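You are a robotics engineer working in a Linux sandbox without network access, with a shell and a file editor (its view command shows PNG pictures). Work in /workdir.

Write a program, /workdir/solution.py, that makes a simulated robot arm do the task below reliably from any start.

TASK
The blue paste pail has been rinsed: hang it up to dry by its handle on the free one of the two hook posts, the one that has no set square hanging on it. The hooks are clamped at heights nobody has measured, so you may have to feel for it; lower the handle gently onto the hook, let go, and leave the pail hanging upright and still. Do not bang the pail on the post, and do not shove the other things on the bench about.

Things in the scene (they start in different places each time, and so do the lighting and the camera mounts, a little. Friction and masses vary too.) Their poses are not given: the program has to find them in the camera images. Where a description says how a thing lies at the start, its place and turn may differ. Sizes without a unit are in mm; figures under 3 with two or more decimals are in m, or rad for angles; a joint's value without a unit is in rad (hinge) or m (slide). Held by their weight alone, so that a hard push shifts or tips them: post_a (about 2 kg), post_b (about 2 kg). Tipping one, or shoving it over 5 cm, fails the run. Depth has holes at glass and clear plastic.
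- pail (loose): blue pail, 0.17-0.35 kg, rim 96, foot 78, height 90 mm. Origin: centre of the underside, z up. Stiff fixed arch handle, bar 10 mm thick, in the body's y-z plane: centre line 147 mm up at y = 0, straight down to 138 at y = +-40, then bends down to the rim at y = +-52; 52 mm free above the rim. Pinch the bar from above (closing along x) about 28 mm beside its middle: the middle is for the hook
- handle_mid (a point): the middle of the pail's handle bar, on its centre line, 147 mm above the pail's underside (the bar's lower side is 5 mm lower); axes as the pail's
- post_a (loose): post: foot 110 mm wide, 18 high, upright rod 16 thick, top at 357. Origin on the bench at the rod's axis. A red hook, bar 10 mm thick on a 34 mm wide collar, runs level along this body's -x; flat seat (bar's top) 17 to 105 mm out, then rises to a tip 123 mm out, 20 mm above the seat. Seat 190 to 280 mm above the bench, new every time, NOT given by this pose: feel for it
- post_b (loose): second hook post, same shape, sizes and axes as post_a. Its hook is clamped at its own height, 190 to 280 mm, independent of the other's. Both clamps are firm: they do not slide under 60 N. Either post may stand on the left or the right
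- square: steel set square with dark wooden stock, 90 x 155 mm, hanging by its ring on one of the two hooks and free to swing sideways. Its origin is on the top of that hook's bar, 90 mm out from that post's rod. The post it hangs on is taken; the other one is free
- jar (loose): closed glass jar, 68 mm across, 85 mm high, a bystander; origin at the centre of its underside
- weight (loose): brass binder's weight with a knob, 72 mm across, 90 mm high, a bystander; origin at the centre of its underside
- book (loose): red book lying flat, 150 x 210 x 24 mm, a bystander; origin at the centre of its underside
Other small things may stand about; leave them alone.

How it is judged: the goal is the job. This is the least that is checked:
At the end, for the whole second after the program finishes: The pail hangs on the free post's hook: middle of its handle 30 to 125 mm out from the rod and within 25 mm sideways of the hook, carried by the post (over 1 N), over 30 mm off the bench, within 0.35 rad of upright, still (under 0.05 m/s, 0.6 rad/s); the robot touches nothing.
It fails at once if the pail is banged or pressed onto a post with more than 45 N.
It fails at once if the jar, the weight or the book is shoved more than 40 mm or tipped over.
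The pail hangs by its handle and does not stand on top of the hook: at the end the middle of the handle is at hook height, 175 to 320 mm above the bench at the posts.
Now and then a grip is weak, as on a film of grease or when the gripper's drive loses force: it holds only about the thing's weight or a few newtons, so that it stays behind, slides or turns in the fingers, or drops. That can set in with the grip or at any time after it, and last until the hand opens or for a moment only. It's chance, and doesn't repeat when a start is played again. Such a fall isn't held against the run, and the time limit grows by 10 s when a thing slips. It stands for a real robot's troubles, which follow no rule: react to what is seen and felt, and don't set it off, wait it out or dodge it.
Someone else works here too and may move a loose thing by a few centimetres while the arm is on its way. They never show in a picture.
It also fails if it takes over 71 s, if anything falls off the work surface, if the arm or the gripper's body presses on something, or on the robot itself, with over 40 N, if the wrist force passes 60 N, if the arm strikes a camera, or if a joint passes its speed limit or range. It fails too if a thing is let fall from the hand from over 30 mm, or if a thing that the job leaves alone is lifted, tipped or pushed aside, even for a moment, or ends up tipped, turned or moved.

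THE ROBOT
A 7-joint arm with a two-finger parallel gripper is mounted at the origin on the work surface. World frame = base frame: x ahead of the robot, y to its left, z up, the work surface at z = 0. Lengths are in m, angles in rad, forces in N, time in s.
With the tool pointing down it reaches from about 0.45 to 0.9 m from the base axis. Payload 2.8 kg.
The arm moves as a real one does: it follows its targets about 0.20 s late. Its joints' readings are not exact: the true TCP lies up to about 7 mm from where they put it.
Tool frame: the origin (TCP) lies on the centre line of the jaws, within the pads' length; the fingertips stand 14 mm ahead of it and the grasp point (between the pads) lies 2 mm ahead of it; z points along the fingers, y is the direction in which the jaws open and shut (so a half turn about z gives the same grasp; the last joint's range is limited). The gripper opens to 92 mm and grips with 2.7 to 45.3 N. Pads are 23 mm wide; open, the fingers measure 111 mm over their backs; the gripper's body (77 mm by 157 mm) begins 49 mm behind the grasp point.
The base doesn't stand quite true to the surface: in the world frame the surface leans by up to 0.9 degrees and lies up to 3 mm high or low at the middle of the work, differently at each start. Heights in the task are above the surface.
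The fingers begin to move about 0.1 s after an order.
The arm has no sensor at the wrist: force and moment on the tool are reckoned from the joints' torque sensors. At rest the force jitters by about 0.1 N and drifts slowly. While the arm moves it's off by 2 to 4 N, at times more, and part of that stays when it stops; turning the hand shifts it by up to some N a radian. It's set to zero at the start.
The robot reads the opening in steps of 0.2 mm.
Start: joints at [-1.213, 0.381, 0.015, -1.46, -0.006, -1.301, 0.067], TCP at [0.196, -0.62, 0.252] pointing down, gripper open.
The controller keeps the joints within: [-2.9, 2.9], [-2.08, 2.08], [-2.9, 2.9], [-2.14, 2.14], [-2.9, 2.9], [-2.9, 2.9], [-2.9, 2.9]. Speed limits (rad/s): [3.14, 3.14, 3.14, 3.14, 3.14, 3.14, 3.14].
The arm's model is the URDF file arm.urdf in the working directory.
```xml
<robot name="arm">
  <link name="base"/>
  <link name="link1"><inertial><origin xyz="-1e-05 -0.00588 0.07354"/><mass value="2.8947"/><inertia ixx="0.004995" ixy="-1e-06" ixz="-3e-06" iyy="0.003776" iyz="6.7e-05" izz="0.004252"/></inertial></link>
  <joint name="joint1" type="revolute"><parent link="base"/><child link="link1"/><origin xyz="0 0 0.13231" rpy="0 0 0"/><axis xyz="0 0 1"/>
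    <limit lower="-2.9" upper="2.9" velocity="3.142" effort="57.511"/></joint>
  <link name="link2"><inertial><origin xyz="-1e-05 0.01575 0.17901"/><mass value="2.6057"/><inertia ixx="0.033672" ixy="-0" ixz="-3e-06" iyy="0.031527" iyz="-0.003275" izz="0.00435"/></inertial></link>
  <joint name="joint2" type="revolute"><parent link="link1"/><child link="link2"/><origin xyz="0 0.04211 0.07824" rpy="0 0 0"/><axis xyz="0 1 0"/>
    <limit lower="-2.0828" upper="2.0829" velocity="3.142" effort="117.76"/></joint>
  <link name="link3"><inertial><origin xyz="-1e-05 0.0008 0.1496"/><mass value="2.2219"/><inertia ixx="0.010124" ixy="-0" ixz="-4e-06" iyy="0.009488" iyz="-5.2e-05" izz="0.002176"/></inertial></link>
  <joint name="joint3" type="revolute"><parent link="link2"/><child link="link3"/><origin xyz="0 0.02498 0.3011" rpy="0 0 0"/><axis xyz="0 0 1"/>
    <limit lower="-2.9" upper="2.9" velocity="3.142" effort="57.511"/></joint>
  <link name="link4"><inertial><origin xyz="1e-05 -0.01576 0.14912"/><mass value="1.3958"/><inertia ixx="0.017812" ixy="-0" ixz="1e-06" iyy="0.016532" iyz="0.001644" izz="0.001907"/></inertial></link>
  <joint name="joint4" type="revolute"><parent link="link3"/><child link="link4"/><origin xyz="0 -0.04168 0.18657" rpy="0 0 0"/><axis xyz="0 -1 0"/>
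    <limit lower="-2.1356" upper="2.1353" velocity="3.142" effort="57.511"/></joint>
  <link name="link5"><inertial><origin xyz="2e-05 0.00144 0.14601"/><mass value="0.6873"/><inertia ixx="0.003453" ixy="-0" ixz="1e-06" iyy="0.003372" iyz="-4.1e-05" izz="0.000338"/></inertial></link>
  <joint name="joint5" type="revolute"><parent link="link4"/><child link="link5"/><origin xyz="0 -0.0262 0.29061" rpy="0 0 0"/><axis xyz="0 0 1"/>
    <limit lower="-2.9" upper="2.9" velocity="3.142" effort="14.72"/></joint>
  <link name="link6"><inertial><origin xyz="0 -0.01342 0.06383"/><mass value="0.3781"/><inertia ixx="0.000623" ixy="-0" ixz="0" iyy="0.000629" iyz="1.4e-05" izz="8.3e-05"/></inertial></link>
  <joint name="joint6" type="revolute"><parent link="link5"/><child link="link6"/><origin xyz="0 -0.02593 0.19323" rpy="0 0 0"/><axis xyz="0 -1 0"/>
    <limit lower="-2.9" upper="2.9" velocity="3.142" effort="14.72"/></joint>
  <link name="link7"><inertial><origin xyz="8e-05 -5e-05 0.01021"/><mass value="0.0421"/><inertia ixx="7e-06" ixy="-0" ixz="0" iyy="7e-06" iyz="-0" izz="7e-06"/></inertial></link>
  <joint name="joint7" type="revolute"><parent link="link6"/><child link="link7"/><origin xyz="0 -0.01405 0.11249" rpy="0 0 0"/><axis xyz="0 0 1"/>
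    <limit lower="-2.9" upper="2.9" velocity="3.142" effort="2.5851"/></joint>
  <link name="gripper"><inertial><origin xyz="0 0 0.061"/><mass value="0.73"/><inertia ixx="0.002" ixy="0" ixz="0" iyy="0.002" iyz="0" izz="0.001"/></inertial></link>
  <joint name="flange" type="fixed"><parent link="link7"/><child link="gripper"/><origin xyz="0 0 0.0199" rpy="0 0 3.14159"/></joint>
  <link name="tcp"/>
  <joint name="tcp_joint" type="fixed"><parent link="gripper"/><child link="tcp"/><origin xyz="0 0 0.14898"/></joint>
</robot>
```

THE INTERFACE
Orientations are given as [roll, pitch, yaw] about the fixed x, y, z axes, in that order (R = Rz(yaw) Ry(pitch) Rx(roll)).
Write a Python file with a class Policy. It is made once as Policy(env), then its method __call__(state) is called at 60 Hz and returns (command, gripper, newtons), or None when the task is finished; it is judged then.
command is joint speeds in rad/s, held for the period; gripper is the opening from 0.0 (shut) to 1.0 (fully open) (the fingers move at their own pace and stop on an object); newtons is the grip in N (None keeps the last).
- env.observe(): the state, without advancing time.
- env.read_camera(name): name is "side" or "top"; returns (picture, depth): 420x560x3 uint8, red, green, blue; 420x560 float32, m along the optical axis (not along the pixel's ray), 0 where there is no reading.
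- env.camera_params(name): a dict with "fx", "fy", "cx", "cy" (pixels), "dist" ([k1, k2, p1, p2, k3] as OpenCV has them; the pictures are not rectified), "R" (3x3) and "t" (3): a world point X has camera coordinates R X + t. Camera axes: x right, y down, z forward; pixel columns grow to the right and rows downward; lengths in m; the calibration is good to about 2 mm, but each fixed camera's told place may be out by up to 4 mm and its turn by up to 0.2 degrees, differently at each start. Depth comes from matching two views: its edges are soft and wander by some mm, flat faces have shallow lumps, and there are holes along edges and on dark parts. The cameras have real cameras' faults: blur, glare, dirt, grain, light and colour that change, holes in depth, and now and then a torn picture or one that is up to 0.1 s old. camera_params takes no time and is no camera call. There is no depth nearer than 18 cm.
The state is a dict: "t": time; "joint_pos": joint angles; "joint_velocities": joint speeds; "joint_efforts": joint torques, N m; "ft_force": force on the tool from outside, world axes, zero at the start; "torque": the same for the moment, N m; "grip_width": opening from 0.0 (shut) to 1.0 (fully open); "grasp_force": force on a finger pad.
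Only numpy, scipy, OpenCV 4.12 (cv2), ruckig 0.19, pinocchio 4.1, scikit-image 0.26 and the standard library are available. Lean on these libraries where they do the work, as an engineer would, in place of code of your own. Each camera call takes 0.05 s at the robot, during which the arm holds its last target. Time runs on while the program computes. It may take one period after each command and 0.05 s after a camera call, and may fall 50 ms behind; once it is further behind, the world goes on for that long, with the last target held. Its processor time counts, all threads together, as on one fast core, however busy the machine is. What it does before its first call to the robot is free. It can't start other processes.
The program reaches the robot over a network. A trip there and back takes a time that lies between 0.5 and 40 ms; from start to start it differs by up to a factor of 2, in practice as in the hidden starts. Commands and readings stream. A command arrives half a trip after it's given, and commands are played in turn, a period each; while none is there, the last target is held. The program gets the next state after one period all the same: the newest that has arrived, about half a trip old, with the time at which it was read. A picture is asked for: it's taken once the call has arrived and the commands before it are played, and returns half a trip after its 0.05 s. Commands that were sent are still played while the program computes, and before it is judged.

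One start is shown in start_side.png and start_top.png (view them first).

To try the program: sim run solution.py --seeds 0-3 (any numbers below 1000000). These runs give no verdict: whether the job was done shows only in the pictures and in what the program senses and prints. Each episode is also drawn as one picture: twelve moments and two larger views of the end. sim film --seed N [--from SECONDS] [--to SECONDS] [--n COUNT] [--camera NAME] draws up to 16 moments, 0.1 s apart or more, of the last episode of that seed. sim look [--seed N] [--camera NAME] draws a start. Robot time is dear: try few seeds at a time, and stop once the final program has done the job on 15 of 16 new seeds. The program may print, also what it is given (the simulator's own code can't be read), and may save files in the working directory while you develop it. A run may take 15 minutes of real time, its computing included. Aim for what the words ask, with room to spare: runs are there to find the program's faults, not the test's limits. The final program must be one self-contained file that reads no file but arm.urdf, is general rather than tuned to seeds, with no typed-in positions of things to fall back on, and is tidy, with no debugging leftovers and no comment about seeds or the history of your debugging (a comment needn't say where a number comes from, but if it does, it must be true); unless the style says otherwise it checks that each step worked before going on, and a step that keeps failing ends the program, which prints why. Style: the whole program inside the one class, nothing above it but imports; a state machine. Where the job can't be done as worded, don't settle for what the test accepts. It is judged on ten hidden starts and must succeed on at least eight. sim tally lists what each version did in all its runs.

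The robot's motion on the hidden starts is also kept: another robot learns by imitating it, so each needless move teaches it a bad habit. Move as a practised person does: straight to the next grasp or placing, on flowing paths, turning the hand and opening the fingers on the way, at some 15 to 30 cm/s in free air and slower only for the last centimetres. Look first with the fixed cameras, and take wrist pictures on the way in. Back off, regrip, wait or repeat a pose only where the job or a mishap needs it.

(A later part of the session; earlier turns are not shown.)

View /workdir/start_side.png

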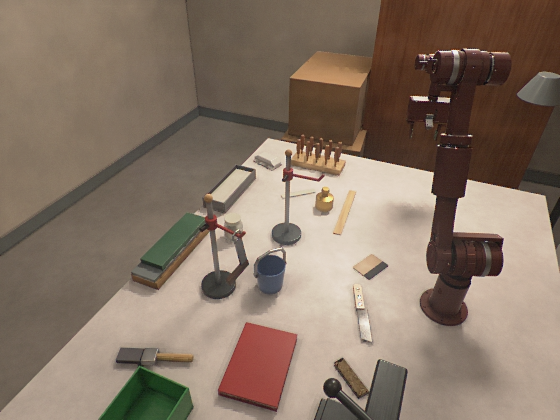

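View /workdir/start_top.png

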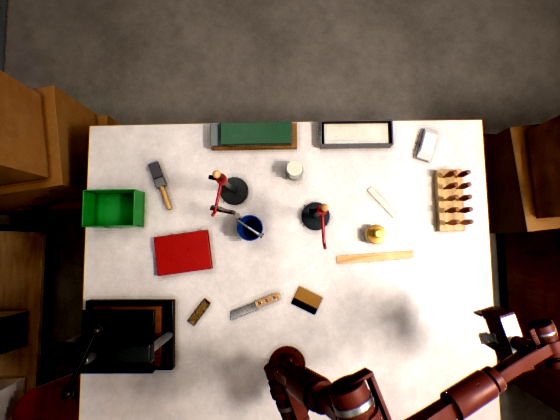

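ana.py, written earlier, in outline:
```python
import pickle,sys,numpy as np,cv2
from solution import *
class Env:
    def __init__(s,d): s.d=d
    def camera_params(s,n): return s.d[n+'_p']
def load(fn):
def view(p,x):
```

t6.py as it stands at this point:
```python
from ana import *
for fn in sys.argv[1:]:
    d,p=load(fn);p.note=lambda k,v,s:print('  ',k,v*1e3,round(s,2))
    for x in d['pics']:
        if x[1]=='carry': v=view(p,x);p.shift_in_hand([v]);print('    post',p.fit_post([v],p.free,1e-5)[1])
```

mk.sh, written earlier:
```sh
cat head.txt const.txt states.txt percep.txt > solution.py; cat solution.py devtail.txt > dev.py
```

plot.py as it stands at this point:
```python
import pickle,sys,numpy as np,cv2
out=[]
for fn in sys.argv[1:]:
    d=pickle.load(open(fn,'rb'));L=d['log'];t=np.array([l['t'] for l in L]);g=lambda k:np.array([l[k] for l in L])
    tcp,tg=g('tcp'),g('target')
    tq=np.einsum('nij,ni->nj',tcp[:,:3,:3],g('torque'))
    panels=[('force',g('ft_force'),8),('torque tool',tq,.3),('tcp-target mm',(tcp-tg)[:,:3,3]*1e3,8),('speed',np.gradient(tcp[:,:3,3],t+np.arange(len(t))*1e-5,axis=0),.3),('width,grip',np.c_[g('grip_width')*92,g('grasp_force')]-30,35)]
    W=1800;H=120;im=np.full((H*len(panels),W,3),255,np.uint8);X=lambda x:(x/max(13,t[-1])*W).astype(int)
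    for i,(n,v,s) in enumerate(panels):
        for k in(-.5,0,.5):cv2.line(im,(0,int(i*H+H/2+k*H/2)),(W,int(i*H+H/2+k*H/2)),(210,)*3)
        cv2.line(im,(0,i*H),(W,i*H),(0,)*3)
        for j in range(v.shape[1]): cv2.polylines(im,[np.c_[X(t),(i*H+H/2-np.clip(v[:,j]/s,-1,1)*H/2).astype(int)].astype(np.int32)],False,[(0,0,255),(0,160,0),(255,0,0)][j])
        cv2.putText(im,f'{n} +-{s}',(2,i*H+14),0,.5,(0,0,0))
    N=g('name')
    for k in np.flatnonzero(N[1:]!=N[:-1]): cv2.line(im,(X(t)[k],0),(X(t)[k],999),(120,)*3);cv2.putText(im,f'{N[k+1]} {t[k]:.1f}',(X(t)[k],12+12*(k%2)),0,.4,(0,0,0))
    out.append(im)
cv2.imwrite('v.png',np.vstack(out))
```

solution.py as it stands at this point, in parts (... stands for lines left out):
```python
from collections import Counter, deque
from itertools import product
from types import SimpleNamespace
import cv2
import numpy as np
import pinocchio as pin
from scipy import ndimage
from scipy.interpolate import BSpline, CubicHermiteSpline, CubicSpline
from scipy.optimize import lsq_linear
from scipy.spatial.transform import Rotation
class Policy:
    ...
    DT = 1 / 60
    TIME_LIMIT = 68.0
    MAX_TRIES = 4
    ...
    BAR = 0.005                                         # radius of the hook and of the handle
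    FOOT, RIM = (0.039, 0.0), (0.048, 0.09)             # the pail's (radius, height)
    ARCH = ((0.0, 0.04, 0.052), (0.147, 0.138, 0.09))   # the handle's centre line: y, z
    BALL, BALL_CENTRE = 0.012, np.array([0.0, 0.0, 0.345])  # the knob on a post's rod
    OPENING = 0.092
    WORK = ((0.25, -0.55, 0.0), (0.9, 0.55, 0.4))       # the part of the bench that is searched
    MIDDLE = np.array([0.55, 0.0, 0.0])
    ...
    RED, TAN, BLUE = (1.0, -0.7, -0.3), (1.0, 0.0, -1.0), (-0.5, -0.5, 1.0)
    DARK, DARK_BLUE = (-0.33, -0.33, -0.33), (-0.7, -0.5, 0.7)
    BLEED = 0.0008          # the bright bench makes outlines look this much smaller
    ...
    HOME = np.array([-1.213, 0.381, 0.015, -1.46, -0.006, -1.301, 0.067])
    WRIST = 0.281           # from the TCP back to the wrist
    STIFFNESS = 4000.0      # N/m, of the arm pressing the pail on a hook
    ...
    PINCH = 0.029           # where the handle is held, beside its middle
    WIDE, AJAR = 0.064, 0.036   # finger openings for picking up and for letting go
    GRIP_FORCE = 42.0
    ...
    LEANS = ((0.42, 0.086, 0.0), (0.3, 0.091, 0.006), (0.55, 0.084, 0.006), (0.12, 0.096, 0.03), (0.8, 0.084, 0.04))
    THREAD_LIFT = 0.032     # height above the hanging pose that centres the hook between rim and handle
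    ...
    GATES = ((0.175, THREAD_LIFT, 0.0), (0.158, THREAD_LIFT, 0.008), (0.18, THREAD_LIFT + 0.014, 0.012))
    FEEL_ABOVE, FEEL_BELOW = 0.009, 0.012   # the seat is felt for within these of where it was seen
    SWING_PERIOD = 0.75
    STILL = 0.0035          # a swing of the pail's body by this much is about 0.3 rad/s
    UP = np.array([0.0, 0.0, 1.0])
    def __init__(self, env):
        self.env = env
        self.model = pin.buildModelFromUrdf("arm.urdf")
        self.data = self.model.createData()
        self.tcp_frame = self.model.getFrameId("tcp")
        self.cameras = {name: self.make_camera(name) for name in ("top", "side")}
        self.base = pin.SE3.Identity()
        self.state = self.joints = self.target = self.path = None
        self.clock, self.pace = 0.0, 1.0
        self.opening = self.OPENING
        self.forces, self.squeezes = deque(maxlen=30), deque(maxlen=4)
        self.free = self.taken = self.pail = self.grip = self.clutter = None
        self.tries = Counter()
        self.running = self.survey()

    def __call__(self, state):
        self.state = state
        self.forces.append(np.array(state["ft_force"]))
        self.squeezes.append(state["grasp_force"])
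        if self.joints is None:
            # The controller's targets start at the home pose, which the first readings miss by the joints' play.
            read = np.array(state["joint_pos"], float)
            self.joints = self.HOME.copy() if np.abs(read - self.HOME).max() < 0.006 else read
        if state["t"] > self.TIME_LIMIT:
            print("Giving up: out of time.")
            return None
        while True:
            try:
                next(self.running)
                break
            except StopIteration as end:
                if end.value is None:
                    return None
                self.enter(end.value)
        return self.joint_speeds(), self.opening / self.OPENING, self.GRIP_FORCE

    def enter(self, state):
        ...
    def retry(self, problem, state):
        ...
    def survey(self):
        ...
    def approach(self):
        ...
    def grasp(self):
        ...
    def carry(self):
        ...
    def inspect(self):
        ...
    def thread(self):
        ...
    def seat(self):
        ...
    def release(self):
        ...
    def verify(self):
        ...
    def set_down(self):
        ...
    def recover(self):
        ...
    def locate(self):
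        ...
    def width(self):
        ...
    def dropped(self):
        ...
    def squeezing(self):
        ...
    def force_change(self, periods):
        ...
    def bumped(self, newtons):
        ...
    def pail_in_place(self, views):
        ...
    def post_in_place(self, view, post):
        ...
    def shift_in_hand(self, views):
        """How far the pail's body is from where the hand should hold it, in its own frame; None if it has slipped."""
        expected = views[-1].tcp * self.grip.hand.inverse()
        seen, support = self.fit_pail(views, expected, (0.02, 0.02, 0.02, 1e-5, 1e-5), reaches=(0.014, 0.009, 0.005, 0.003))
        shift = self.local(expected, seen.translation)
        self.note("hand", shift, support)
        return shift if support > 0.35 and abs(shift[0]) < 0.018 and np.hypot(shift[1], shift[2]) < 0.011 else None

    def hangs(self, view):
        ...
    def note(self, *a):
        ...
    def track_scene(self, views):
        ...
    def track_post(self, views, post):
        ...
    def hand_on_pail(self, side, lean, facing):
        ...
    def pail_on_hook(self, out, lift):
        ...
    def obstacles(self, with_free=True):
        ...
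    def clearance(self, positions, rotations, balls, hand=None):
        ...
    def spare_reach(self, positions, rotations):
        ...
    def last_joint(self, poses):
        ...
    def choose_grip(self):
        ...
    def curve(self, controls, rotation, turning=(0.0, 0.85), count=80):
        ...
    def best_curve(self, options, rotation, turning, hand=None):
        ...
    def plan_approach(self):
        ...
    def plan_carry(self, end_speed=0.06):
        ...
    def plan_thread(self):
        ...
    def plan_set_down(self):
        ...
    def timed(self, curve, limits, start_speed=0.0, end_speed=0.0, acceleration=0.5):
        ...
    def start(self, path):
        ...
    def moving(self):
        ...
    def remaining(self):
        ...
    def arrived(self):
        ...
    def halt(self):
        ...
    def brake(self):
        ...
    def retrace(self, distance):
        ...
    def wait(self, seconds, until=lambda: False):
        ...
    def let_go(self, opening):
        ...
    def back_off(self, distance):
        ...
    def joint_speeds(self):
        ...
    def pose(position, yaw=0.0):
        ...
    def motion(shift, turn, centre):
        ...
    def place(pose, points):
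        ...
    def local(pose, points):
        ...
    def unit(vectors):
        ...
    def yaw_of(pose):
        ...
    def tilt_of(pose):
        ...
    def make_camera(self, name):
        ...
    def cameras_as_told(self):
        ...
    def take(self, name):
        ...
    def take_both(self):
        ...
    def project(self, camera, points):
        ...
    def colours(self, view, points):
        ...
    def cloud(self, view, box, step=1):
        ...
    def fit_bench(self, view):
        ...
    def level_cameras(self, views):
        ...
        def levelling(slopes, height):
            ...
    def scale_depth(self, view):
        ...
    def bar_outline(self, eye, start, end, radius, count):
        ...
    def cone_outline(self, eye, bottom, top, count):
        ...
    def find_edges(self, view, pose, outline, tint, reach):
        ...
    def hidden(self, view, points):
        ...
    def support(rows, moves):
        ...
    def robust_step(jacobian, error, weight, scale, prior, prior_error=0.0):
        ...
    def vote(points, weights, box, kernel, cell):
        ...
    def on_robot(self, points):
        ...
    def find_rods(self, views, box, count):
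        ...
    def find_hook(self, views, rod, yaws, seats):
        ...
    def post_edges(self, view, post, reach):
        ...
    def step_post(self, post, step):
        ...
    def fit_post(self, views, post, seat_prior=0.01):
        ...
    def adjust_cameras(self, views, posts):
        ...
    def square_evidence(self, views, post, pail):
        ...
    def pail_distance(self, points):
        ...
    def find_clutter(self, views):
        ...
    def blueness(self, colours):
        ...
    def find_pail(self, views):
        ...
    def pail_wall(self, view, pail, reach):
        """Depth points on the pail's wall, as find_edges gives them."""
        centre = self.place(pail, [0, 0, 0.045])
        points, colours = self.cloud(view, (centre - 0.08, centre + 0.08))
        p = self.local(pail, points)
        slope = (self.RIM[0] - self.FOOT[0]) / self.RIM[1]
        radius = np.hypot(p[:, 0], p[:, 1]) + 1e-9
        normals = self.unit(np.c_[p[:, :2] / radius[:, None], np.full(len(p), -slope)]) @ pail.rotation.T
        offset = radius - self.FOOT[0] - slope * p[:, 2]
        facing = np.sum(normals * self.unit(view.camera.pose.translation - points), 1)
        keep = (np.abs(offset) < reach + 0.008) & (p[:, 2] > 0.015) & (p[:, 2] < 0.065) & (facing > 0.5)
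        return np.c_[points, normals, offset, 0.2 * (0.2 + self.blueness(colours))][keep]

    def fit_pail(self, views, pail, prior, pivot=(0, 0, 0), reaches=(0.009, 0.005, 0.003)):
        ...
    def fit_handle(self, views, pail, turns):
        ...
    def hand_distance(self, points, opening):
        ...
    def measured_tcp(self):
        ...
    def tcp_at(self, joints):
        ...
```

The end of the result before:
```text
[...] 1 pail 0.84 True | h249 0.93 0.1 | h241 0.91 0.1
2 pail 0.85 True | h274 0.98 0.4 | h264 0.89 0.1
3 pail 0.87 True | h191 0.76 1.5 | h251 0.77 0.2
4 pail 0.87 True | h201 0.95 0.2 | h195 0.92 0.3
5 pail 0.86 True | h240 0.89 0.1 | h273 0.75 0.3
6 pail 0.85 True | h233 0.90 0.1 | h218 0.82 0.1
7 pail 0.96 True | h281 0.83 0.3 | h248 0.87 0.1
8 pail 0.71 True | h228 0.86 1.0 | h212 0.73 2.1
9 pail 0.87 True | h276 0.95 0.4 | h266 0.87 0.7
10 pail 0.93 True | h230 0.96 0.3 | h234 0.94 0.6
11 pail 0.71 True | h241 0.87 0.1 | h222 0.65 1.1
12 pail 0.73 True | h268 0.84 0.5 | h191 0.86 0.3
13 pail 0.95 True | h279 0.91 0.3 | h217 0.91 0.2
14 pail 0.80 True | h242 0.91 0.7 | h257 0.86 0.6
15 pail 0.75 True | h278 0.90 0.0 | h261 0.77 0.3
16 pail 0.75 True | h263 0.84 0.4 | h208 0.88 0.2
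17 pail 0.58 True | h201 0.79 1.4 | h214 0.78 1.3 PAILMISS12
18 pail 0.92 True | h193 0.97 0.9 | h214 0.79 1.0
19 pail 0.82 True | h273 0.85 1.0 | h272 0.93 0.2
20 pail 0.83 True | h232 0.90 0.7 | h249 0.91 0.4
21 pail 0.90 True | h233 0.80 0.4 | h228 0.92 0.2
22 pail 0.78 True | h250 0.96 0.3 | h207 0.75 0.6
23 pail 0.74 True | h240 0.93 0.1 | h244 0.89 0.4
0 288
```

```bash
cd /workdir; python - <<'E'
s=open('states.txt').read()
s=s.replace('''        self.note("hand", shift, support)
        return shift if support > 0.35 and abs(shift[0]) < 0.018 and np.hypot(shift[1], shift[2]) < 0.011 else None
''','''        # A picture may be a little old, so any of the hand's latest poses may account for it.
        recent = [self.local(self.tcp_at(joints) * self.grip.hand.inverse(), seen.translation) for joints in self.trail]
        sideways = min(np.hypot(y, z) for _, y, z in [shift, *recent])
        self.note("hand", np.r_[shift, sideways], support)
        return shift if support > 0.4 and abs(shift[0]) < 0.018 and sideways < 0.01 else None
''')
open('states.txt','w').write(s)
s=open('const.txt').read()
s=s.replace("self.forces, self.squeezes = deque(maxlen=30), deque(maxlen=4)","self.forces, self.squeezes, self.trail = deque(maxlen=30), deque(maxlen=4), deque(maxlen=5)")
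s=s.replace('''        if self.joints is None:''','''        self.trail.append(np.array(state["joint_pos"]))
        if self.joints is None:''')
open('const.txt','w').write(s)
E
sh mk.sh; mv logs/* old/; sim run dev.py --seeds 4-15 | grep -v drawn
```

```text
seed 4: stopped at 14.52 s: the program stopped with an error, or used up its computing time (14.52 s, 0.15 s of it while the program computed)
  peaks (forces smoothed over 0.04 s; joint_speed as a share of its limit): {'wrist_N': 3.99, 'joint_speed': 0.39}
  printed:
    Traceback (most recent call last):
      File "/workdir/dev.py", line 1069, in __call__
        return s.dump()
               ~~~~~~^^
      File "/workdir/dev.py", line 1084, in dump
        pickle.dump(dict(log=s.log,pics=s.pics,keep=keep,params={c+'_p':s.env.camera_params(c) for c in s.cameras}),open(fn,'wb'))
        ~~~~~~~~~~~^^^^^^^^^^^^^^^^^^^^^^^^^^^^^^^^^^^^^^^^^^^^^^^^^^^^^^^^^^^^^^^^^^^^^^^^^^^^^^^^^^^^^^^^^^^^^^^^^^^^^^^^^^^^^^^
    OSError: [Errno 27] File too large
        6.8 hand [ 1.2 -5.5 -0.7  2.5] 0.92
    14.3 s: the pail hangs 85 mm from the rod and swings by 3.2 mm.
seed 5: ran (12.06 s, 0.21 s of it while the program computed)
  peaks (forces smoothed over 0.04 s; joint_speed as a share of its limit): {'wrist_N': 3.85, 'joint_speed': 0.17}
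  printed:
        5.9917 hand [-2.3 -3.6 -1.6  4. ] 0.98
    10.4 s: the pail hangs 84 mm from the rod and swings by 2.2 mm.
    logs/1799220433_18721.pkl [(0.02, 'approach'), (3.8, 'grasp'), (4.16, 'carry'), (5.99, 'thread'), (7.56, 'seat'), (8.72, 'release'), (9.68, 'verify'), (10.45, 'END')]
seed 6: ran (13.02 s, 0.24 s of it while the program computed)
  peaks (forces smoothed over 0.04 s; joint_speed as a share of its limit): {'wrist_N': 3.66, 'joint_speed': 0.3}
  printed:
        7.0333 hand [ 2.8 -6.3 -4.   5. ] 0.87
    11.4 s: the pail hangs 87 mm from the rod and swings by 2.8 mm.
    logs/1799220438_18724.pkl [(0.02, 'approach'), (3.67, 'grasp'), (4.03, 'carry'), (7.03, 'thread'), (8.53, 'seat'), (9.7, 'release'), (10.65, 'verify'), (11.41, 'END')]
seed 7: ran (11.47 s, 0.13 s of it while the program computed)
  peaks (forces smoothed over 0.04 s; joint_speed as a share of its limit): {'wrist_N': 3.97, 'joint_speed': 0.26}
  printed:
        5.3167 hand [-3.3 -1.8 -2.   0.9] 0.98
    9.9 s: the pail hangs 84 mm from the rod and swings by 0.7 mm.
    logs/1799220434_18722.pkl [(0.02, 'approach'), (3.49, 'grasp'), (3.85, 'carry'), (5.32, 'thread'), (6.88, 'seat'), (8.22, 'release'), (9.17, 'verify'), (9.94, 'END')]
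seed 8: stopped at 25.91 s: the program stopped with an error, or used up its computing time (25.91 s, 0.16 s of it while the program computed)
  peaks (forces smoothed over 0.04 s; joint_speed as a share of its limit): {'wrist_N': 2.82, 'joint_speed': 0.25}
  printed:
    Traceback (most recent call last):
      File "/workdir/dev.py", line 1069, in __call__
        return s.dump()
               ~~~~~~^^
      File "/workdir/dev.py", line 1084, in dump
        pickle.dump(dict(log=s.log,pics=s.pics,keep=keep,params={c+'_p':s.env.camera_params(c) for c in s.cameras}),open(fn,'wb'))
        ~~~~~~~~~~~^^^^^^^^^^^^^^^^^^^^^^^^^^^^^^^^^^^^^^^^^^^^^^^^^^^^^^^^^^^^^^^^^^^^^^^^^^^^^^^^^^^^^^^^^^^^^^^^^^^^^^^^^^^^^^^
    OSError: [Errno 27] File too large
        6.95 hand [  3.1 -18.2 -17.7  23.2] 0.92
        7.3 hand [ 1.3 -6.  -2.7  5.9] 0.64
    25.7 s: the pail hangs 87 mm from the rod and swings by 3.3 mm.
seed 9: ran (11.93 s, 0.19 s of it while the program computed)
  peaks (forces smoothed over 0.04 s; joint_speed as a share of its limit): {'wrist_N': 3.4, 'joint_speed': 0.19}
  printed:
        5.9 hand [-1.6  1.1  0.1  0.3] 0.98
    10.3 s: the pail hangs 94 mm from the rod and swings by 0.7 mm.
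    logs/1799220471_22962.pkl [(0.02, 'approach'), (3.93, 'grasp'), (4.3, 'carry'), (5.9, 'thread'), (7.36, 'seat'), (8.64, 'release'), (9.59, 'verify'), (10.34, 'END')]
seed 10: ran (12.57 s, 0.21 s of it while the program computed)
  peaks (forces smoothed over 0.04 s; joint_speed as a share of its limit): {'wrist_N': 3.33, 'joint_speed': 0.36}
  printed:
        6.4667 hand [-0.4 -2.4 -1.3  1.2] 0.97
    11.0 s: the pail hangs 84 mm from the rod and swings by 1.7 mm.
    logs/1799220480_23554.pkl [(0.02, 'approach'), (4.36, 'grasp'), (4.72, 'carry'), (6.47, 'thread'), (8.0, 'seat'), (9.25, 'release'), (10.2, 'verify'), (10.97, 'END')]
seed 11: ran (13.59 s, 0.23 s of it while the program computed)
  peaks (forces smoothed over 0.04 s; joint_speed as a share of its limit): {'wrist_N': 3.61, 'joint_speed': 0.24}
  printed:
        7.7833 hand [ 2.7  0.4 -2.9  2.9] 0.96
    12.0 s: the pail hangs 86 mm from the rod and swings by 0.5 mm.
    logs/1799220512_28083.pkl [(0.02, 'approach'), (4.61, 'grasp'), (4.97, 'carry'), (7.78, 'thread'), (9.29, 'seat'), (10.26, 'release'), (11.21, 'verify'), (11.97, 'END')]
seed 12: ran (15.22 s, 0.38 s of it while the program computed)
  peaks (forces smoothed over 0.04 s; joint_speed as a share of its limit): {'wrist_N': 3.75, 'joint_speed': 0.22}
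  printed:
    4.0 s: the grip is weak
        5.5667 hangs [ 38.4  14.7 173.1] 0.23
    5.6 s: the pail slipped out of the fingers
        9.025 hand [-2.3 -1.1 -0.5  0.7] 0.87
    13.6 s: the pail hangs 84 mm from the rod and swings by 1.6 mm.
    logs/1799220531_28449.pkl [(0.07, 'approach'), (3.25, 'grasp'), (3.62, 'carry'), (4.03, 'set_down'), (4.07, 'recover'), (5.57, 'locate'), (5.64, 'approach'), (7.1, 'grasp'), (7.46, 'carry'), (9.03, 'thread'), (10.59, 'seat'), (11.88, 'release'), (12.82, 'verify'), (13.58, 'END')]
seed 13: ran (11.75 s, 0.2 s of it while the program computed)
  peaks (forces smoothed over 0.04 s; joint_speed as a share of its limit): {'wrist_N': 3.72, 'joint_speed': 0.26}
  printed:
        5.6333 hand [-1.5 -2.4 -1.5  2.6] 0.92
    10.2 s: the pail hangs 91 mm from the rod and swings by 2.9 mm.
    logs/1799220519_29585.pkl [(0.02, 'approach'), (3.61, 'grasp'), (3.97, 'carry'), (5.63, 'thread'), (7.13, 'seat'), (8.43, 'release'), (9.38, 'verify'), (10.16, 'END')]
seed 14: ran (12.97 s, 0.13 s of it while the program computed)
  peaks (forces smoothed over 0.04 s; joint_speed as a share of its limit): {'wrist_N': 3.82, 'joint_speed': 0.21}
  printed:
        6.85 hand [-2.9 -0.7 -1.8  1.9] 0.97
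    11.4 s: the pail hangs 86 mm from the rod and swings by 0.7 mm.
    logs/1799220552_1562.pkl [(0.02, 'approach'), (4.36, 'grasp'), (4.72, 'carry'), (6.85, 'thread'), (8.42, 'seat'), (9.73, 'release'), (10.68, 'verify'), (11.44, 'END')]
seed 15: ran (13.67 s, 0.15 s of it while the program computed)
  peaks (forces smoothed over 0.04 s; joint_speed as a share of its limit): {'wrist_N': 3.39, 'joint_speed': 0.21}
  printed:
        7.6333 hand [ 1.3 -0.  -1.7  1.7] 0.83
    12.1 s: the pail hangs 89 mm from the rod and swings by 0.9 mm.
    logs/1799220559_2596.pkl [(0.02, 'approach'), (4.81, 'grasp'), (5.17, 'carry'), (7.63, 'thread'), (9.15, 'seat'), (10.42, 'release'), (11.37, 'verify'), (12.14, 'END')]
12 run
```

```bash
cd /workdir; wc -l *.txt; grep -c "def " solution.py; grep -o "    def [a-z_]*" solution.py | sort | uniq -d; sim film --seed 8 --from 4 --to 12 --n 16; python plot.py logs/*531_28449*; for f in logs/*; do python -c "import pickle,sys;pickle.load(open('$f','rb'))" 2>/dev/null || rm $f; done
```

View /workdir/v.png

```text
   93 const.txt
    7 const0.txt
   39 devtail.txt
   14 head.txt
  412 percep.txt
  528 states.txt
 1093 total
96
picture: /workdir/pics/part_0_8.png
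```

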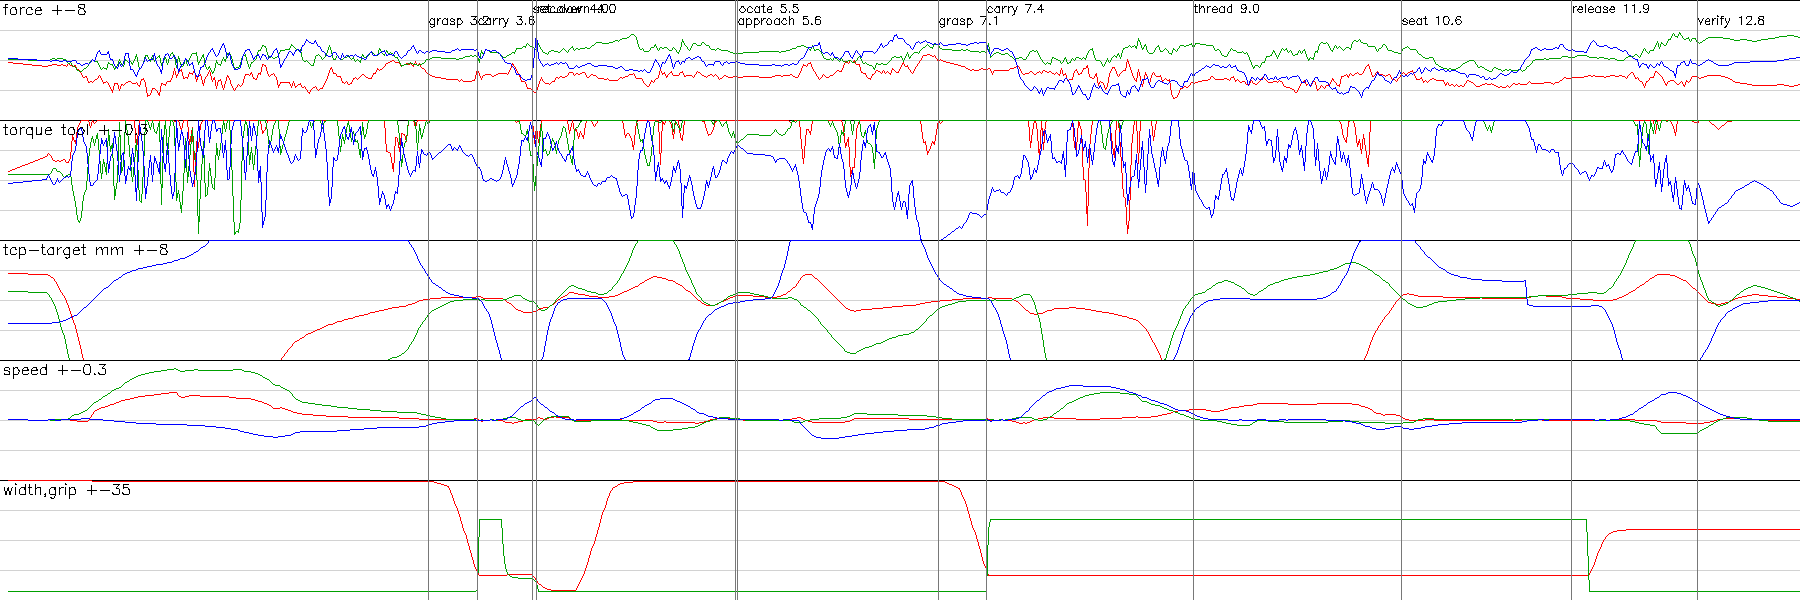

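View /workdir/pics/part_0_8.png

```bash
cd /workdir; python - <<'E'
s=open('devtail.txt').read()
s=s.replace("        s.pics.append(","        if s.name!='verify' or sum(x[1]=='verify' for x in s.pics)<10: s.pics.append(")
s=s.replace("    def note(s,k,v,sup):\n","    def note(s,k,v,sup):\n        s.notes.append((s.state['t'],k,v,sup))\n").replace("s.log=[];","s.log=[]; s.notes=[];").replace("dict(log=s.log,","dict(log=s.log,notes=s.notes,")
s=s.replace("pickle.dump(dict(","s.pics=s.pics[:26]+s.pics[26:][-4:]\n        pickle.dump(dict(")
open('devtail.txt','w').write(s)
E
sh mk.sh; mv logs/* old/; sim run dev.py --seeds 4,8 | grep -v drawn; python ana.py logs/*;  python plot.py logs/* ; cat > sw.py <<'E'
import pickle,sys,numpy as np
np.set_printoptions(precision=1,suppress=True,linewidth=220)
for fn in sys.argv[1:]:
    N=[n for n in pickle.load(open(fn,'rb'))['notes'] if n[1]=='hangs'];t=np.array([n[0] for n in N]);v=np.array([n[2] for n in N])*1e3
    print(fn)
    for k in range(0,len(t),11): print(f'{t[k]:.1f}',v[k:k+11,:2].mean(0),v[k:k+11,:2].std(0)*1.41,v[k:k+11,1],round(min(n[3] for n in N[k:k+11]),2))
E
python sw.py logs/*
```

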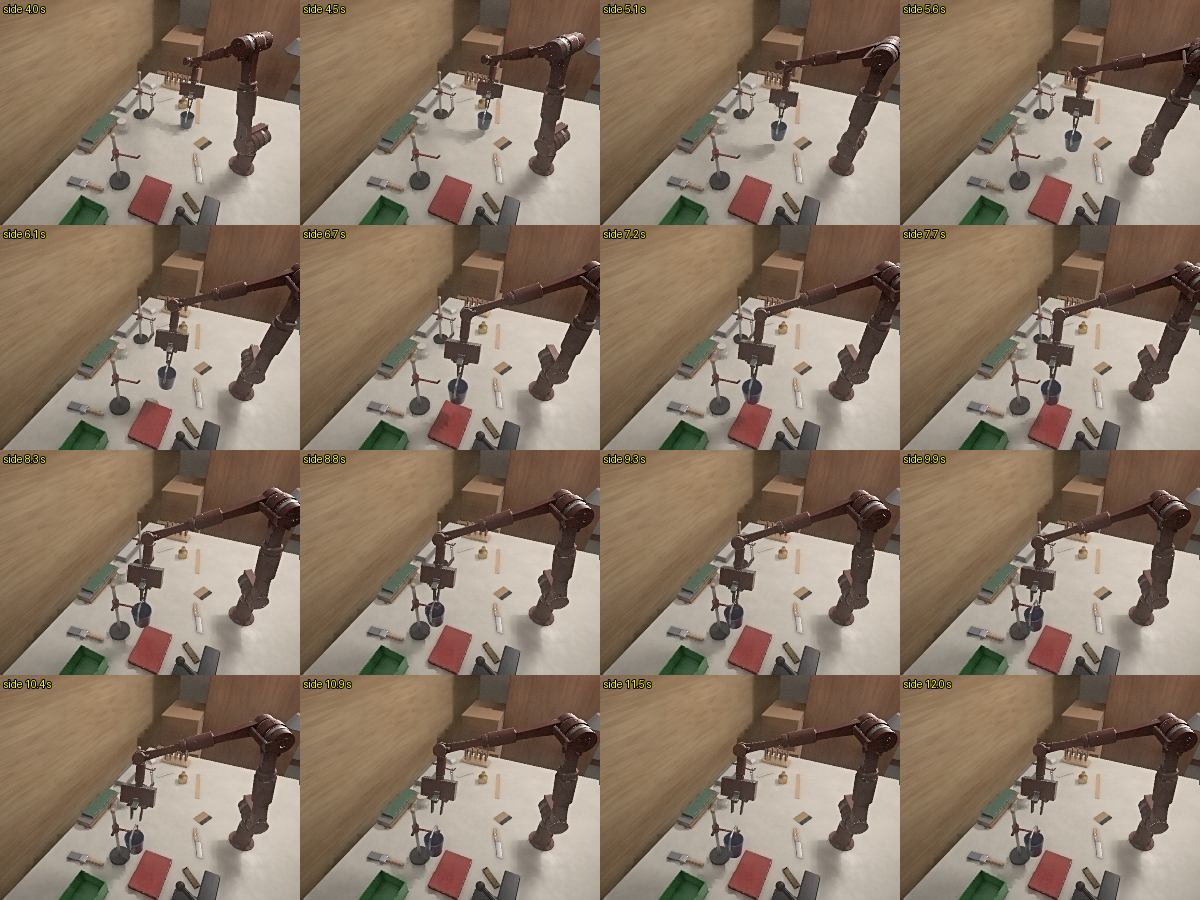

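```text
seed 4: ran (15.79 s, 0.12 s of it while the program computed)
  peaks (forces smoothed over 0.04 s; joint_speed as a share of its limit): {'wrist_N': 3.99, 'joint_speed': 0.39}
  printed:
        6.775 hand [ 1.3 -5.4 -0.8  2.3] 0.95
    14.3 s: the pail hangs 85 mm from the rod and swings by 3.1 mm.
    logs/1799220726_20846.pkl [(0.02, 'approach'), (4.18, 'grasp'), (4.54, 'carry'), (6.78, 'thread'), (8.29, 'seat'), (9.46, 'release'), (10.41, 'verify'), (14.27, 'END')]
seed 8: ran (13.17 s, 0.14 s of it while the program computed)
  peaks (forces smoothed over 0.04 s; joint_speed as a share of its limit): {'wrist_N': 2.82, 'joint_speed': 0.25}
  printed:
        6.9333 hand [ 1.9 -9.3 -9.3 10.9] 0.95
        7.2833 hand [ 2.1 -2.3 -0.7  2.1] 0.92
    11.7 s: the pail hangs 87 mm from the rod and swings by 2.0 mm.
    logs/1799220699_20844.pkl [(0.02, 'approach'), (3.27, 'grasp'), (3.63, 'carry'), (6.93, 'inspect'), (7.28, 'thread'), (8.93, 'seat'), (9.94, 'release'), (10.89, 'verify'), (11.65, 'END')]
2 run
logs/1799220699_20844.pkl
   approach 0.0167 [-1.6  2.7  2.8 -2.5  0.   2.7  0.8] [-1.4  2.7  2.6 -2.6  0.1  2.7  0.8]
   approach 0.3083 [-3.2  3.9  3.2 -0.7 -0.1  2.1 -0.4] [-1.4  2.7  2.6 -2.6  0.1  2.7  0.8]
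   approach 0.3917 [-9.3  9.1  3.8  7.1 -0.5 -0.3 -6. ] [-1.4  2.7  2.6 -2.6  0.1  2.7  0.8]
   grasp 3.6167 [ 0.1 -0.1  0.3  0.6  1.3  0.2 -2.2] 
   release 10.875 [  8.    8.6   1.7 -15.1   3.1  26.7  -1.8] 
   contact [-2.4  3.1  3.1]
[[-0.9 -0.9]
 [ 2.1  2.3]
 [-0.2 -0.2]
 [76.2 73.8]]
logs/1799220726_20846.pkl
   approach 0.0167 [-1.6  2.8  2.8 -2.4  0.1  2.7  0.6] [-1.4  2.7  2.6 -2.6  0.2  2.7  0.7]
   approach 0.3 [-3.   4.3  3.2 -0.2 -0.1  2.  -0.3] [-1.4  2.7  2.6 -2.6  0.2  2.7  0.7]
   approach 0.3833 [-8.1 11.3  3.9  9.4 -0.4 -0.5 -4.6] [-1.4  2.7  2.6 -2.6  0.2  2.7  0.7]
   grasp 4.525 [ 0.2 -0.3  0.4  0.6  0.8  0.1  0.3] 
   release 10.3917 [  7.6   9.5   0.6 -13.2   2.9  25.7  -2. ] 
   contact [-1.7  1.1  0.8]
[[ 0.5  1.5]
 [-1.7 -2.6]
 [-0.1 -0.6]
 [53.4 50.8]]
logs/1799220699_20844.pkl
10.9 [86.7 -0.5] [0.1 2. ] [-0.5 -1.9 -2.6 -2.6 -1.8 -0.4  0.8  1.4  1.4  0.6 -0.4] 0.73
logs/1799220726_20846.pkl
10.4 [85.3 -0.7] [0.4 4.1] [-0.1 -3.4 -4.7 -4.4 -3.4 -1.3  1.6  3.9  3.5  1.5 -0.4] 0.47
11.2 [85.5 -1.1] [0.5 4.3] [-3.7 -5.3 -5.1 -2.6 -0.4  2.5  3.1  3.6  0.7 -1.7 -3. ] 0.47
12.0 [85.3 -1.1] [0.4 4. ] [-4.2 -4.1 -1.6  0.3  1.8  3.6  2.9  0.1 -2.2 -4.1 -4.5] 0.5
12.7 [85.4 -1. ] [0.5 3.6] [-4.  -1.9  0.1  2.4  3.3  1.8 -0.3 -1.6 -3.3 -4.9 -2.9] 0.48
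13.5 [85.4 -0.7] [0.3 3.1] [-1.5  0.5  2.5  2.6  1.5  0.1 -2.5 -3.3 -4.1 -2.5 -1.2] 0.47
```

```bash
cd /workdir; cat > t6.py <<'E'
from ana import *
r=[]
for fn in sys.argv[1:]:
    d,p=load(fn)
    for x in d['pics']:
        if x[1] in('carry','inspect') and x[2]=='side':
            v=view(p,x);e=v.tcp*p.grip.hand.inverse();r.append(overlay(p,v,e,6,45))
            print(x[0],x[5]['t'])
            for l in [l for l in d['log'] if l['t']<=x[0]+.1][-10::2]: print('   ',l['t'],p.local(e,(pin.SE3(l['tcp'])*p.grip.hand.inverse()).translation)*1e3)
            for re in ((.014,),(.014,.009),(.014,.009,.005,.003),(.014,.009,.005,.005,.005,.003,.003)):
                f,s=p.fit_pail([v],e,(.02,.02,.02,1e-5,1e-5),reaches=re);w=p.pail_wall(v,f,.02);print(p.local(e,f.translation)*1e3,s,len(w),np.percentile(w[:,6],[10,50,90])*1e3)
cv2.imwrite('v.png',np.hstack(r))
E
python t6.py logs/*699*
```

View /workdir/v.png

```text
6.9333 6.9833
    6.8333 [-7.4 -4.5 -0.7]
    6.8667 [-5.5 -2.9 -0.4]
    6.9 [-3.5 -1.6 -0.2]
    6.9333 [-1.5 -0.6 -0.1]
    7.0167 [3.5 1.  0.1]
Traceback (most recent call last):
  File "/workdir/t6.py", line 11, in <module>
    f,s=p.fit_pail([v],e,(.02,.02,.02,1e-5,1e-5),reaches=re);w=p.pail_wall(v,f,.02);print(p.local(e,f.translation)*1e3,s,len(w),np.percentile(w[:,6],[10,50,90])*1e3)
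                                                                                                                                ~~~~~~~~~~~~~^^^^^^^^^^^^^^^^^^^
IndexError: index -1 is out of bounds for axis 0 with size 0
```

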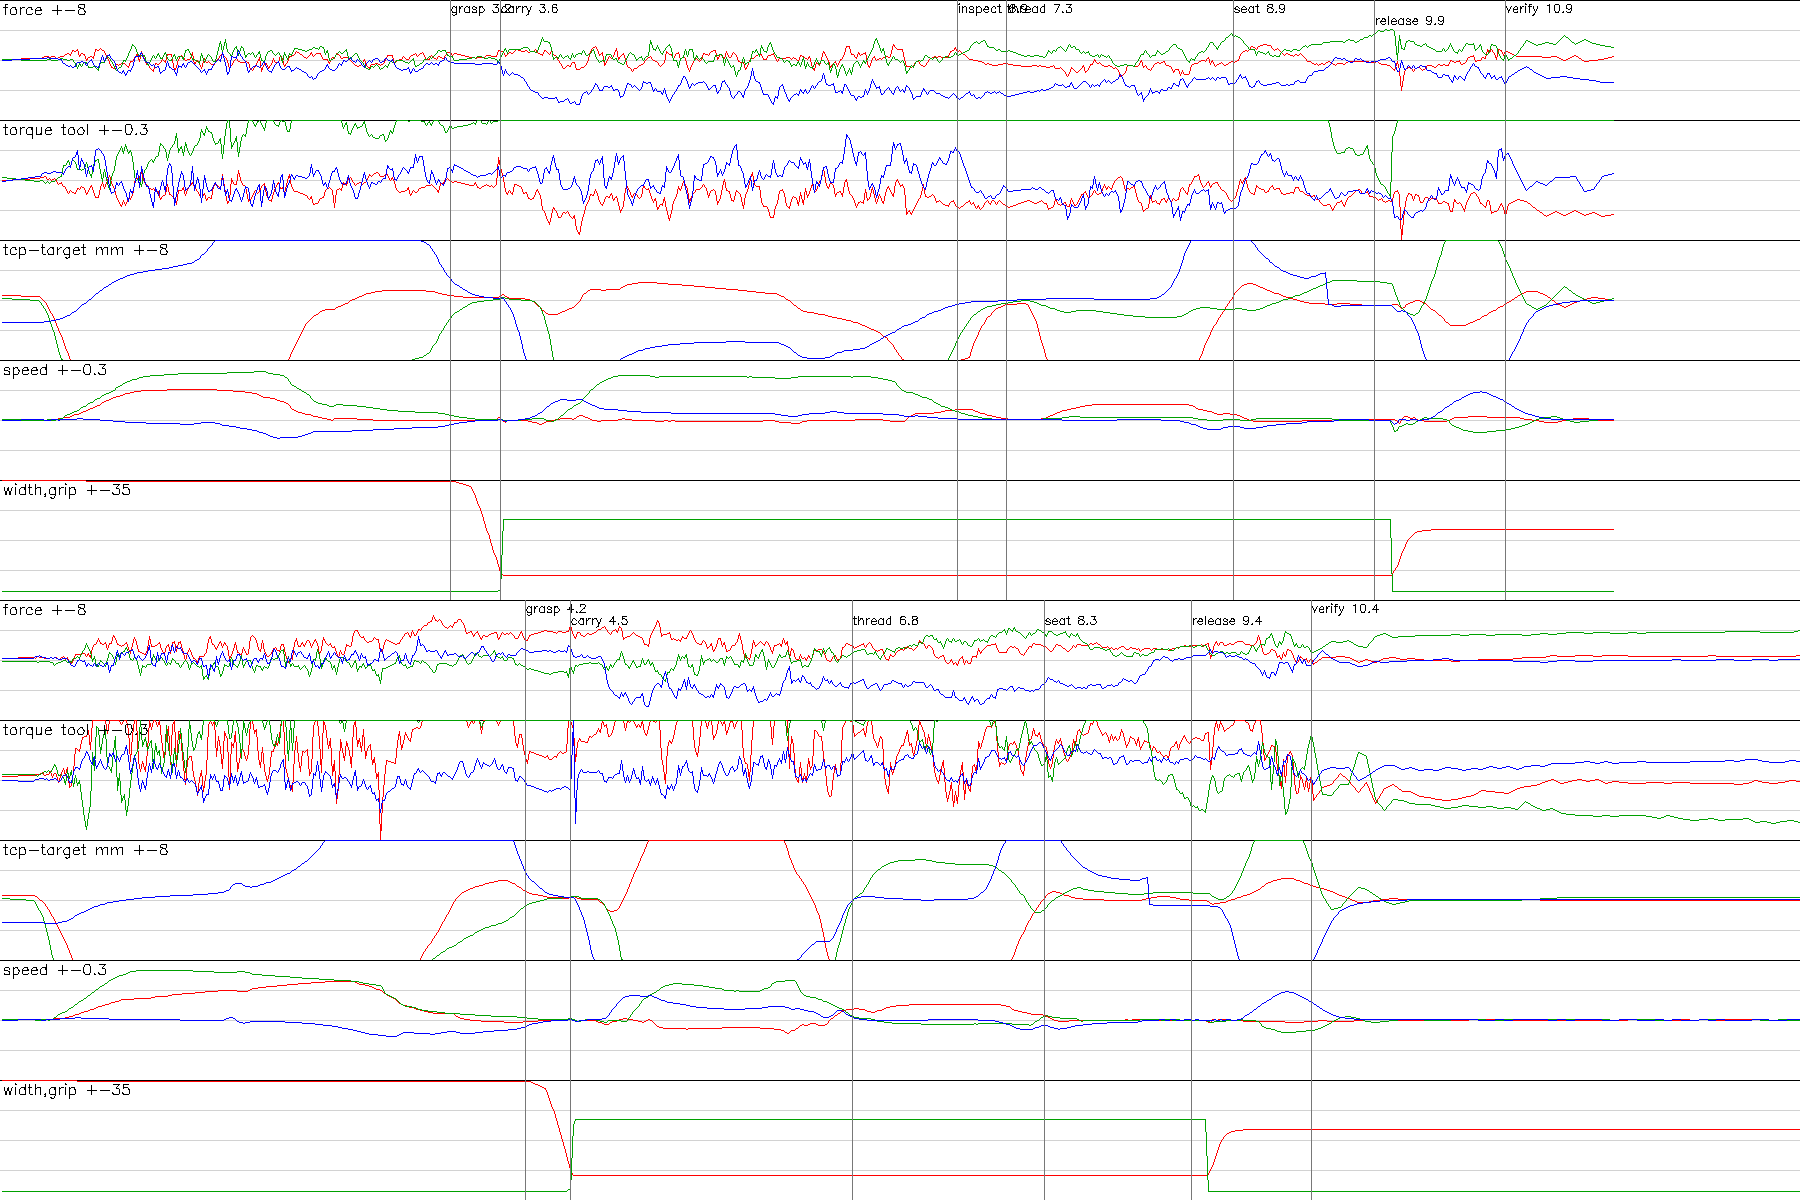

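```bash
cd /workdir; python - <<'E'
s=open('percep.txt').read()
s=s.replace('''        offset = radius - self.FOOT[0] - slope * p[:, 2]
        facing = np.sum(normals * self.unit(view.camera.pose.translation - points), 1)
''','''        facing = np.sum(normals * self.unit(view.camera.pose.translation - points), 1)
        offset = radius - self.FOOT[0] - slope * p[:, 2] + self.WALL * (facing < 0)
''').replace("(p[:, 2] < 0.065) & (facing > 0.5)","(p[:, 2] < 0.07) & (np.abs(facing) > 0.33)")
open('percep.txt','w').write(s)
s=open('const.txt').read()
s=s.replace("    ARCH =","    WALL = 0.002                                        # about the thickness of its wall\n    ARCH =")
open('const.txt','w').write(s)
E
sh mk.sh; cat > t6.py <<'E'
from ana import *
for fn in sys.argv[1:]:
    try: d,p=load(fn)
    except Exception: continue
    for x in d['pics']:
        if x[1] in('carry','inspect') and x[2]=='side' and len(x)>6:
            v=view(p,x);e=v.tcp*p.grip.hand.inverse()
            f,s=p.fit_pail([v],e,(.02,.02,.02,1e-5,1e-5),reaches=(.014,.009,.005,.003));w=p.pail_wall(v,f,.003);print(x[1],p.local(e,f.translation)*1e3,round(s,2),len(w))
E
python t6.py logs/* old/*; mv logs/* old/
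cat > drop.txt <<'E'
_Q=Policy
class Policy(_Q):
    t0=None
    def meddle(s,r):
        if r is None: return r
        k=int(s.pail.translation[0]*1e4)%3 if s.pail is not None and s.t0 is None else 0
        if s.t0 is None and WHEN(s,k): s.t0=s.state['t']; print('inject',s.t0,s.name,'bottom',(s.measured_tcp()*s.grip.hand.inverse()).translation.round(3))
        if s.t0 is not None and s.state['t']<s.t0+0.16: return r[0],0.22,r[2]
        return r
    def squeezing(s): return super().squeezing() or (s.t0 is not None and s.state['t']<s.t0+0.6)
WHEN=lambda s,k: s.name=='carry' and s.path is not None and s.clock>s.path.duration*0.6
E
cat dev.py drop.txt > dev_drop.py; sim run dev_drop.py --seeds 0-3
```

```text
carry [ 0.5 -3.8 -1.9] 0.94 558
inspect [ 2.1 -3.3 -1.8] 0.94 587
carry [ 0.5 -4.7  0.4] 0.95 590
carry [-2.1 -0.1 -1.3] 0.95 274
carry [ 1.4 -2.2 -1.5] 0.92 536
carry [ 0.  -1.9 -0.1] 0.97 715
carry [-2.2  2.3 -2.8] 0.95 262
carry [-2.2 -4.  -1.8] 0.97 325
carry [-4.1 -0.2 -0.5] 0.98 399
carry [ 2.  -4.9 -1.8] 0.87 401
carry [-1.6  1.8  0.6] 0.98 304
carry [-0.7 -1.8 -0.5] 0.97 556
carry [ 2.8  0.6 -2.4] 0.96 357
carry [-1.5 -2.4 -1.6] 0.92 284
carry [-2.2 -1.5 -0.7] 0.89 397
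carry [-2.9  0.  -1.2] 0.97 305
carry [0.2 1.1 1.6] 0.75 510
seed 0: ran (11.31 s, 0.13 s of it while the program computed)
  peaks (forces smoothed over 0.04 s; joint_speed as a share of its limit): {'wrist_N': 4.02, 'joint_speed': 0.4}
  printed:
    inject 5.7583 carry bottom [0.48  0.193 0.1  ]
        7.6417 hangs [ 71.4  -7.5 178.1] 0.2
    7.6 s: the pail slipped out of the fingers
    8.2 s: cannot see the pail standing
    8.7 s: cannot see the pail standing
    9.3 s: cannot see the pail standing
    Giving up: cannot see the pail standing, 4 times.
    logs/1799220811_26535.pkl [(0.02, 'approach'), (4.34, 'grasp'), (4.71, 'carry'), (6.14, 'recover'), (7.64, 'locate'), (8.22, 'locate'), (8.74, 'locate'), (9.26, 'locate'), (9.78, 'END')]
seed 1: ran (24.73 s, 0.47 s of it while the program computed)
  peaks (forces smoothed over 0.04 s; joint_speed as a share of its limit): {'wrist_N': 2.85, 'joint_speed': 0.33}
  printed:
    inject 5.8167 carry bottom [ 0.411 -0.131  0.088]
        7.7 hangs [ 90.2 -23.1  97. ] 0.14
    7.7 s: the pail slipped out of the fingers
    12.4 s: missed the handle
    16.0 s: missed the handle
    19.6 s: missed the handle
    Giving up: missed the handle, 4 times.
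    logs/1799220837_26530.pkl [(0.02, 'approach'), (4.14, 'grasp'), (4.5, 'carry'), (6.2, 'recover'), (7.7, 'locate'), (7.77, 'approach'), (10.28, 'grasp'), (12.41, 'locate'), (12.43, 'approach'), (13.91, 'grasp'), (16.03, 'locate'), (16.05, 'approach'), (17.47, 'grasp'), (19.59, 'locate'), (19.61, 'approach'), (21.02, 'grasp'), (23.15, 'END')]
seed 2: ran (10.96 s, 0.19 s of it while the program computed)
  peaks (forces smoothed over 0.04 s; joint_speed as a share of its limit): {'wrist_N': 3.53, 'joint_speed': 0.22}
  printed:
    inject 5.3583 carry bottom [0.484 0.076 0.09 ]
        7.2417 hangs [ 82.2 -26.9 154.5] 0.23
    7.2 s: the pail slipped out of the fingers
    7.8 s: cannot see the pail standing
    8.3 s: cannot see the pail standing
    8.9 s: cannot see the pail standing
    Giving up: cannot see the pail standing, 4 times.
    logs/1799220810_26533.pkl [(0.02, 'approach'), (3.81, 'grasp'), (4.17, 'carry'), (5.74, 'recover'), (7.24, 'locate'), (7.82, 'locate'), (8.34, 'locate'), (8.86, 'locate'), (9.38, 'END')]
seed 3: ran (17.15 s, 0.25 s of it while the program computed)
  peaks (forces smoothed over 0.04 s; joint_speed as a share of its limit): {'wrist_N': 3.58, 'joint_speed': 0.4}
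  printed:
    inject 5.425 carry bottom [ 0.465 -0.114  0.059]
        7.3083 hangs [ 49.8   2.2 102.5] 0.11
    7.3 s: the pail slipped out of the fingers
        11.2333 hand [-2.1 -1.8 -2.   1.4] 0.95
    15.6 s: the pail hangs 82 mm from the rod and swings by 1.0 mm.
    logs/1799220825_26532.pkl [(0.02, 'approach'), (4.22, 'grasp'), (4.58, 'carry'), (5.81, 'recover'), (7.31, 'locate'), (7.38, 'approach'), (9.75, 'grasp'), (10.12, 'carry'), (11.23, 'thread'), (12.82, 'seat'), (13.86, 'release'), (14.81, 'verify'), (15.57, 'END')]
seed 0 drawn, picture: /workdir/pics/film_49_0.png
seed 1 drawn, picture: /workdir/pics/film_49_1.png
seed 2 drawn, picture: /workdir/pics/film_49_2.png
seed 3 drawn, picture: /workdir/pics/film_49_3.png
4 run
```

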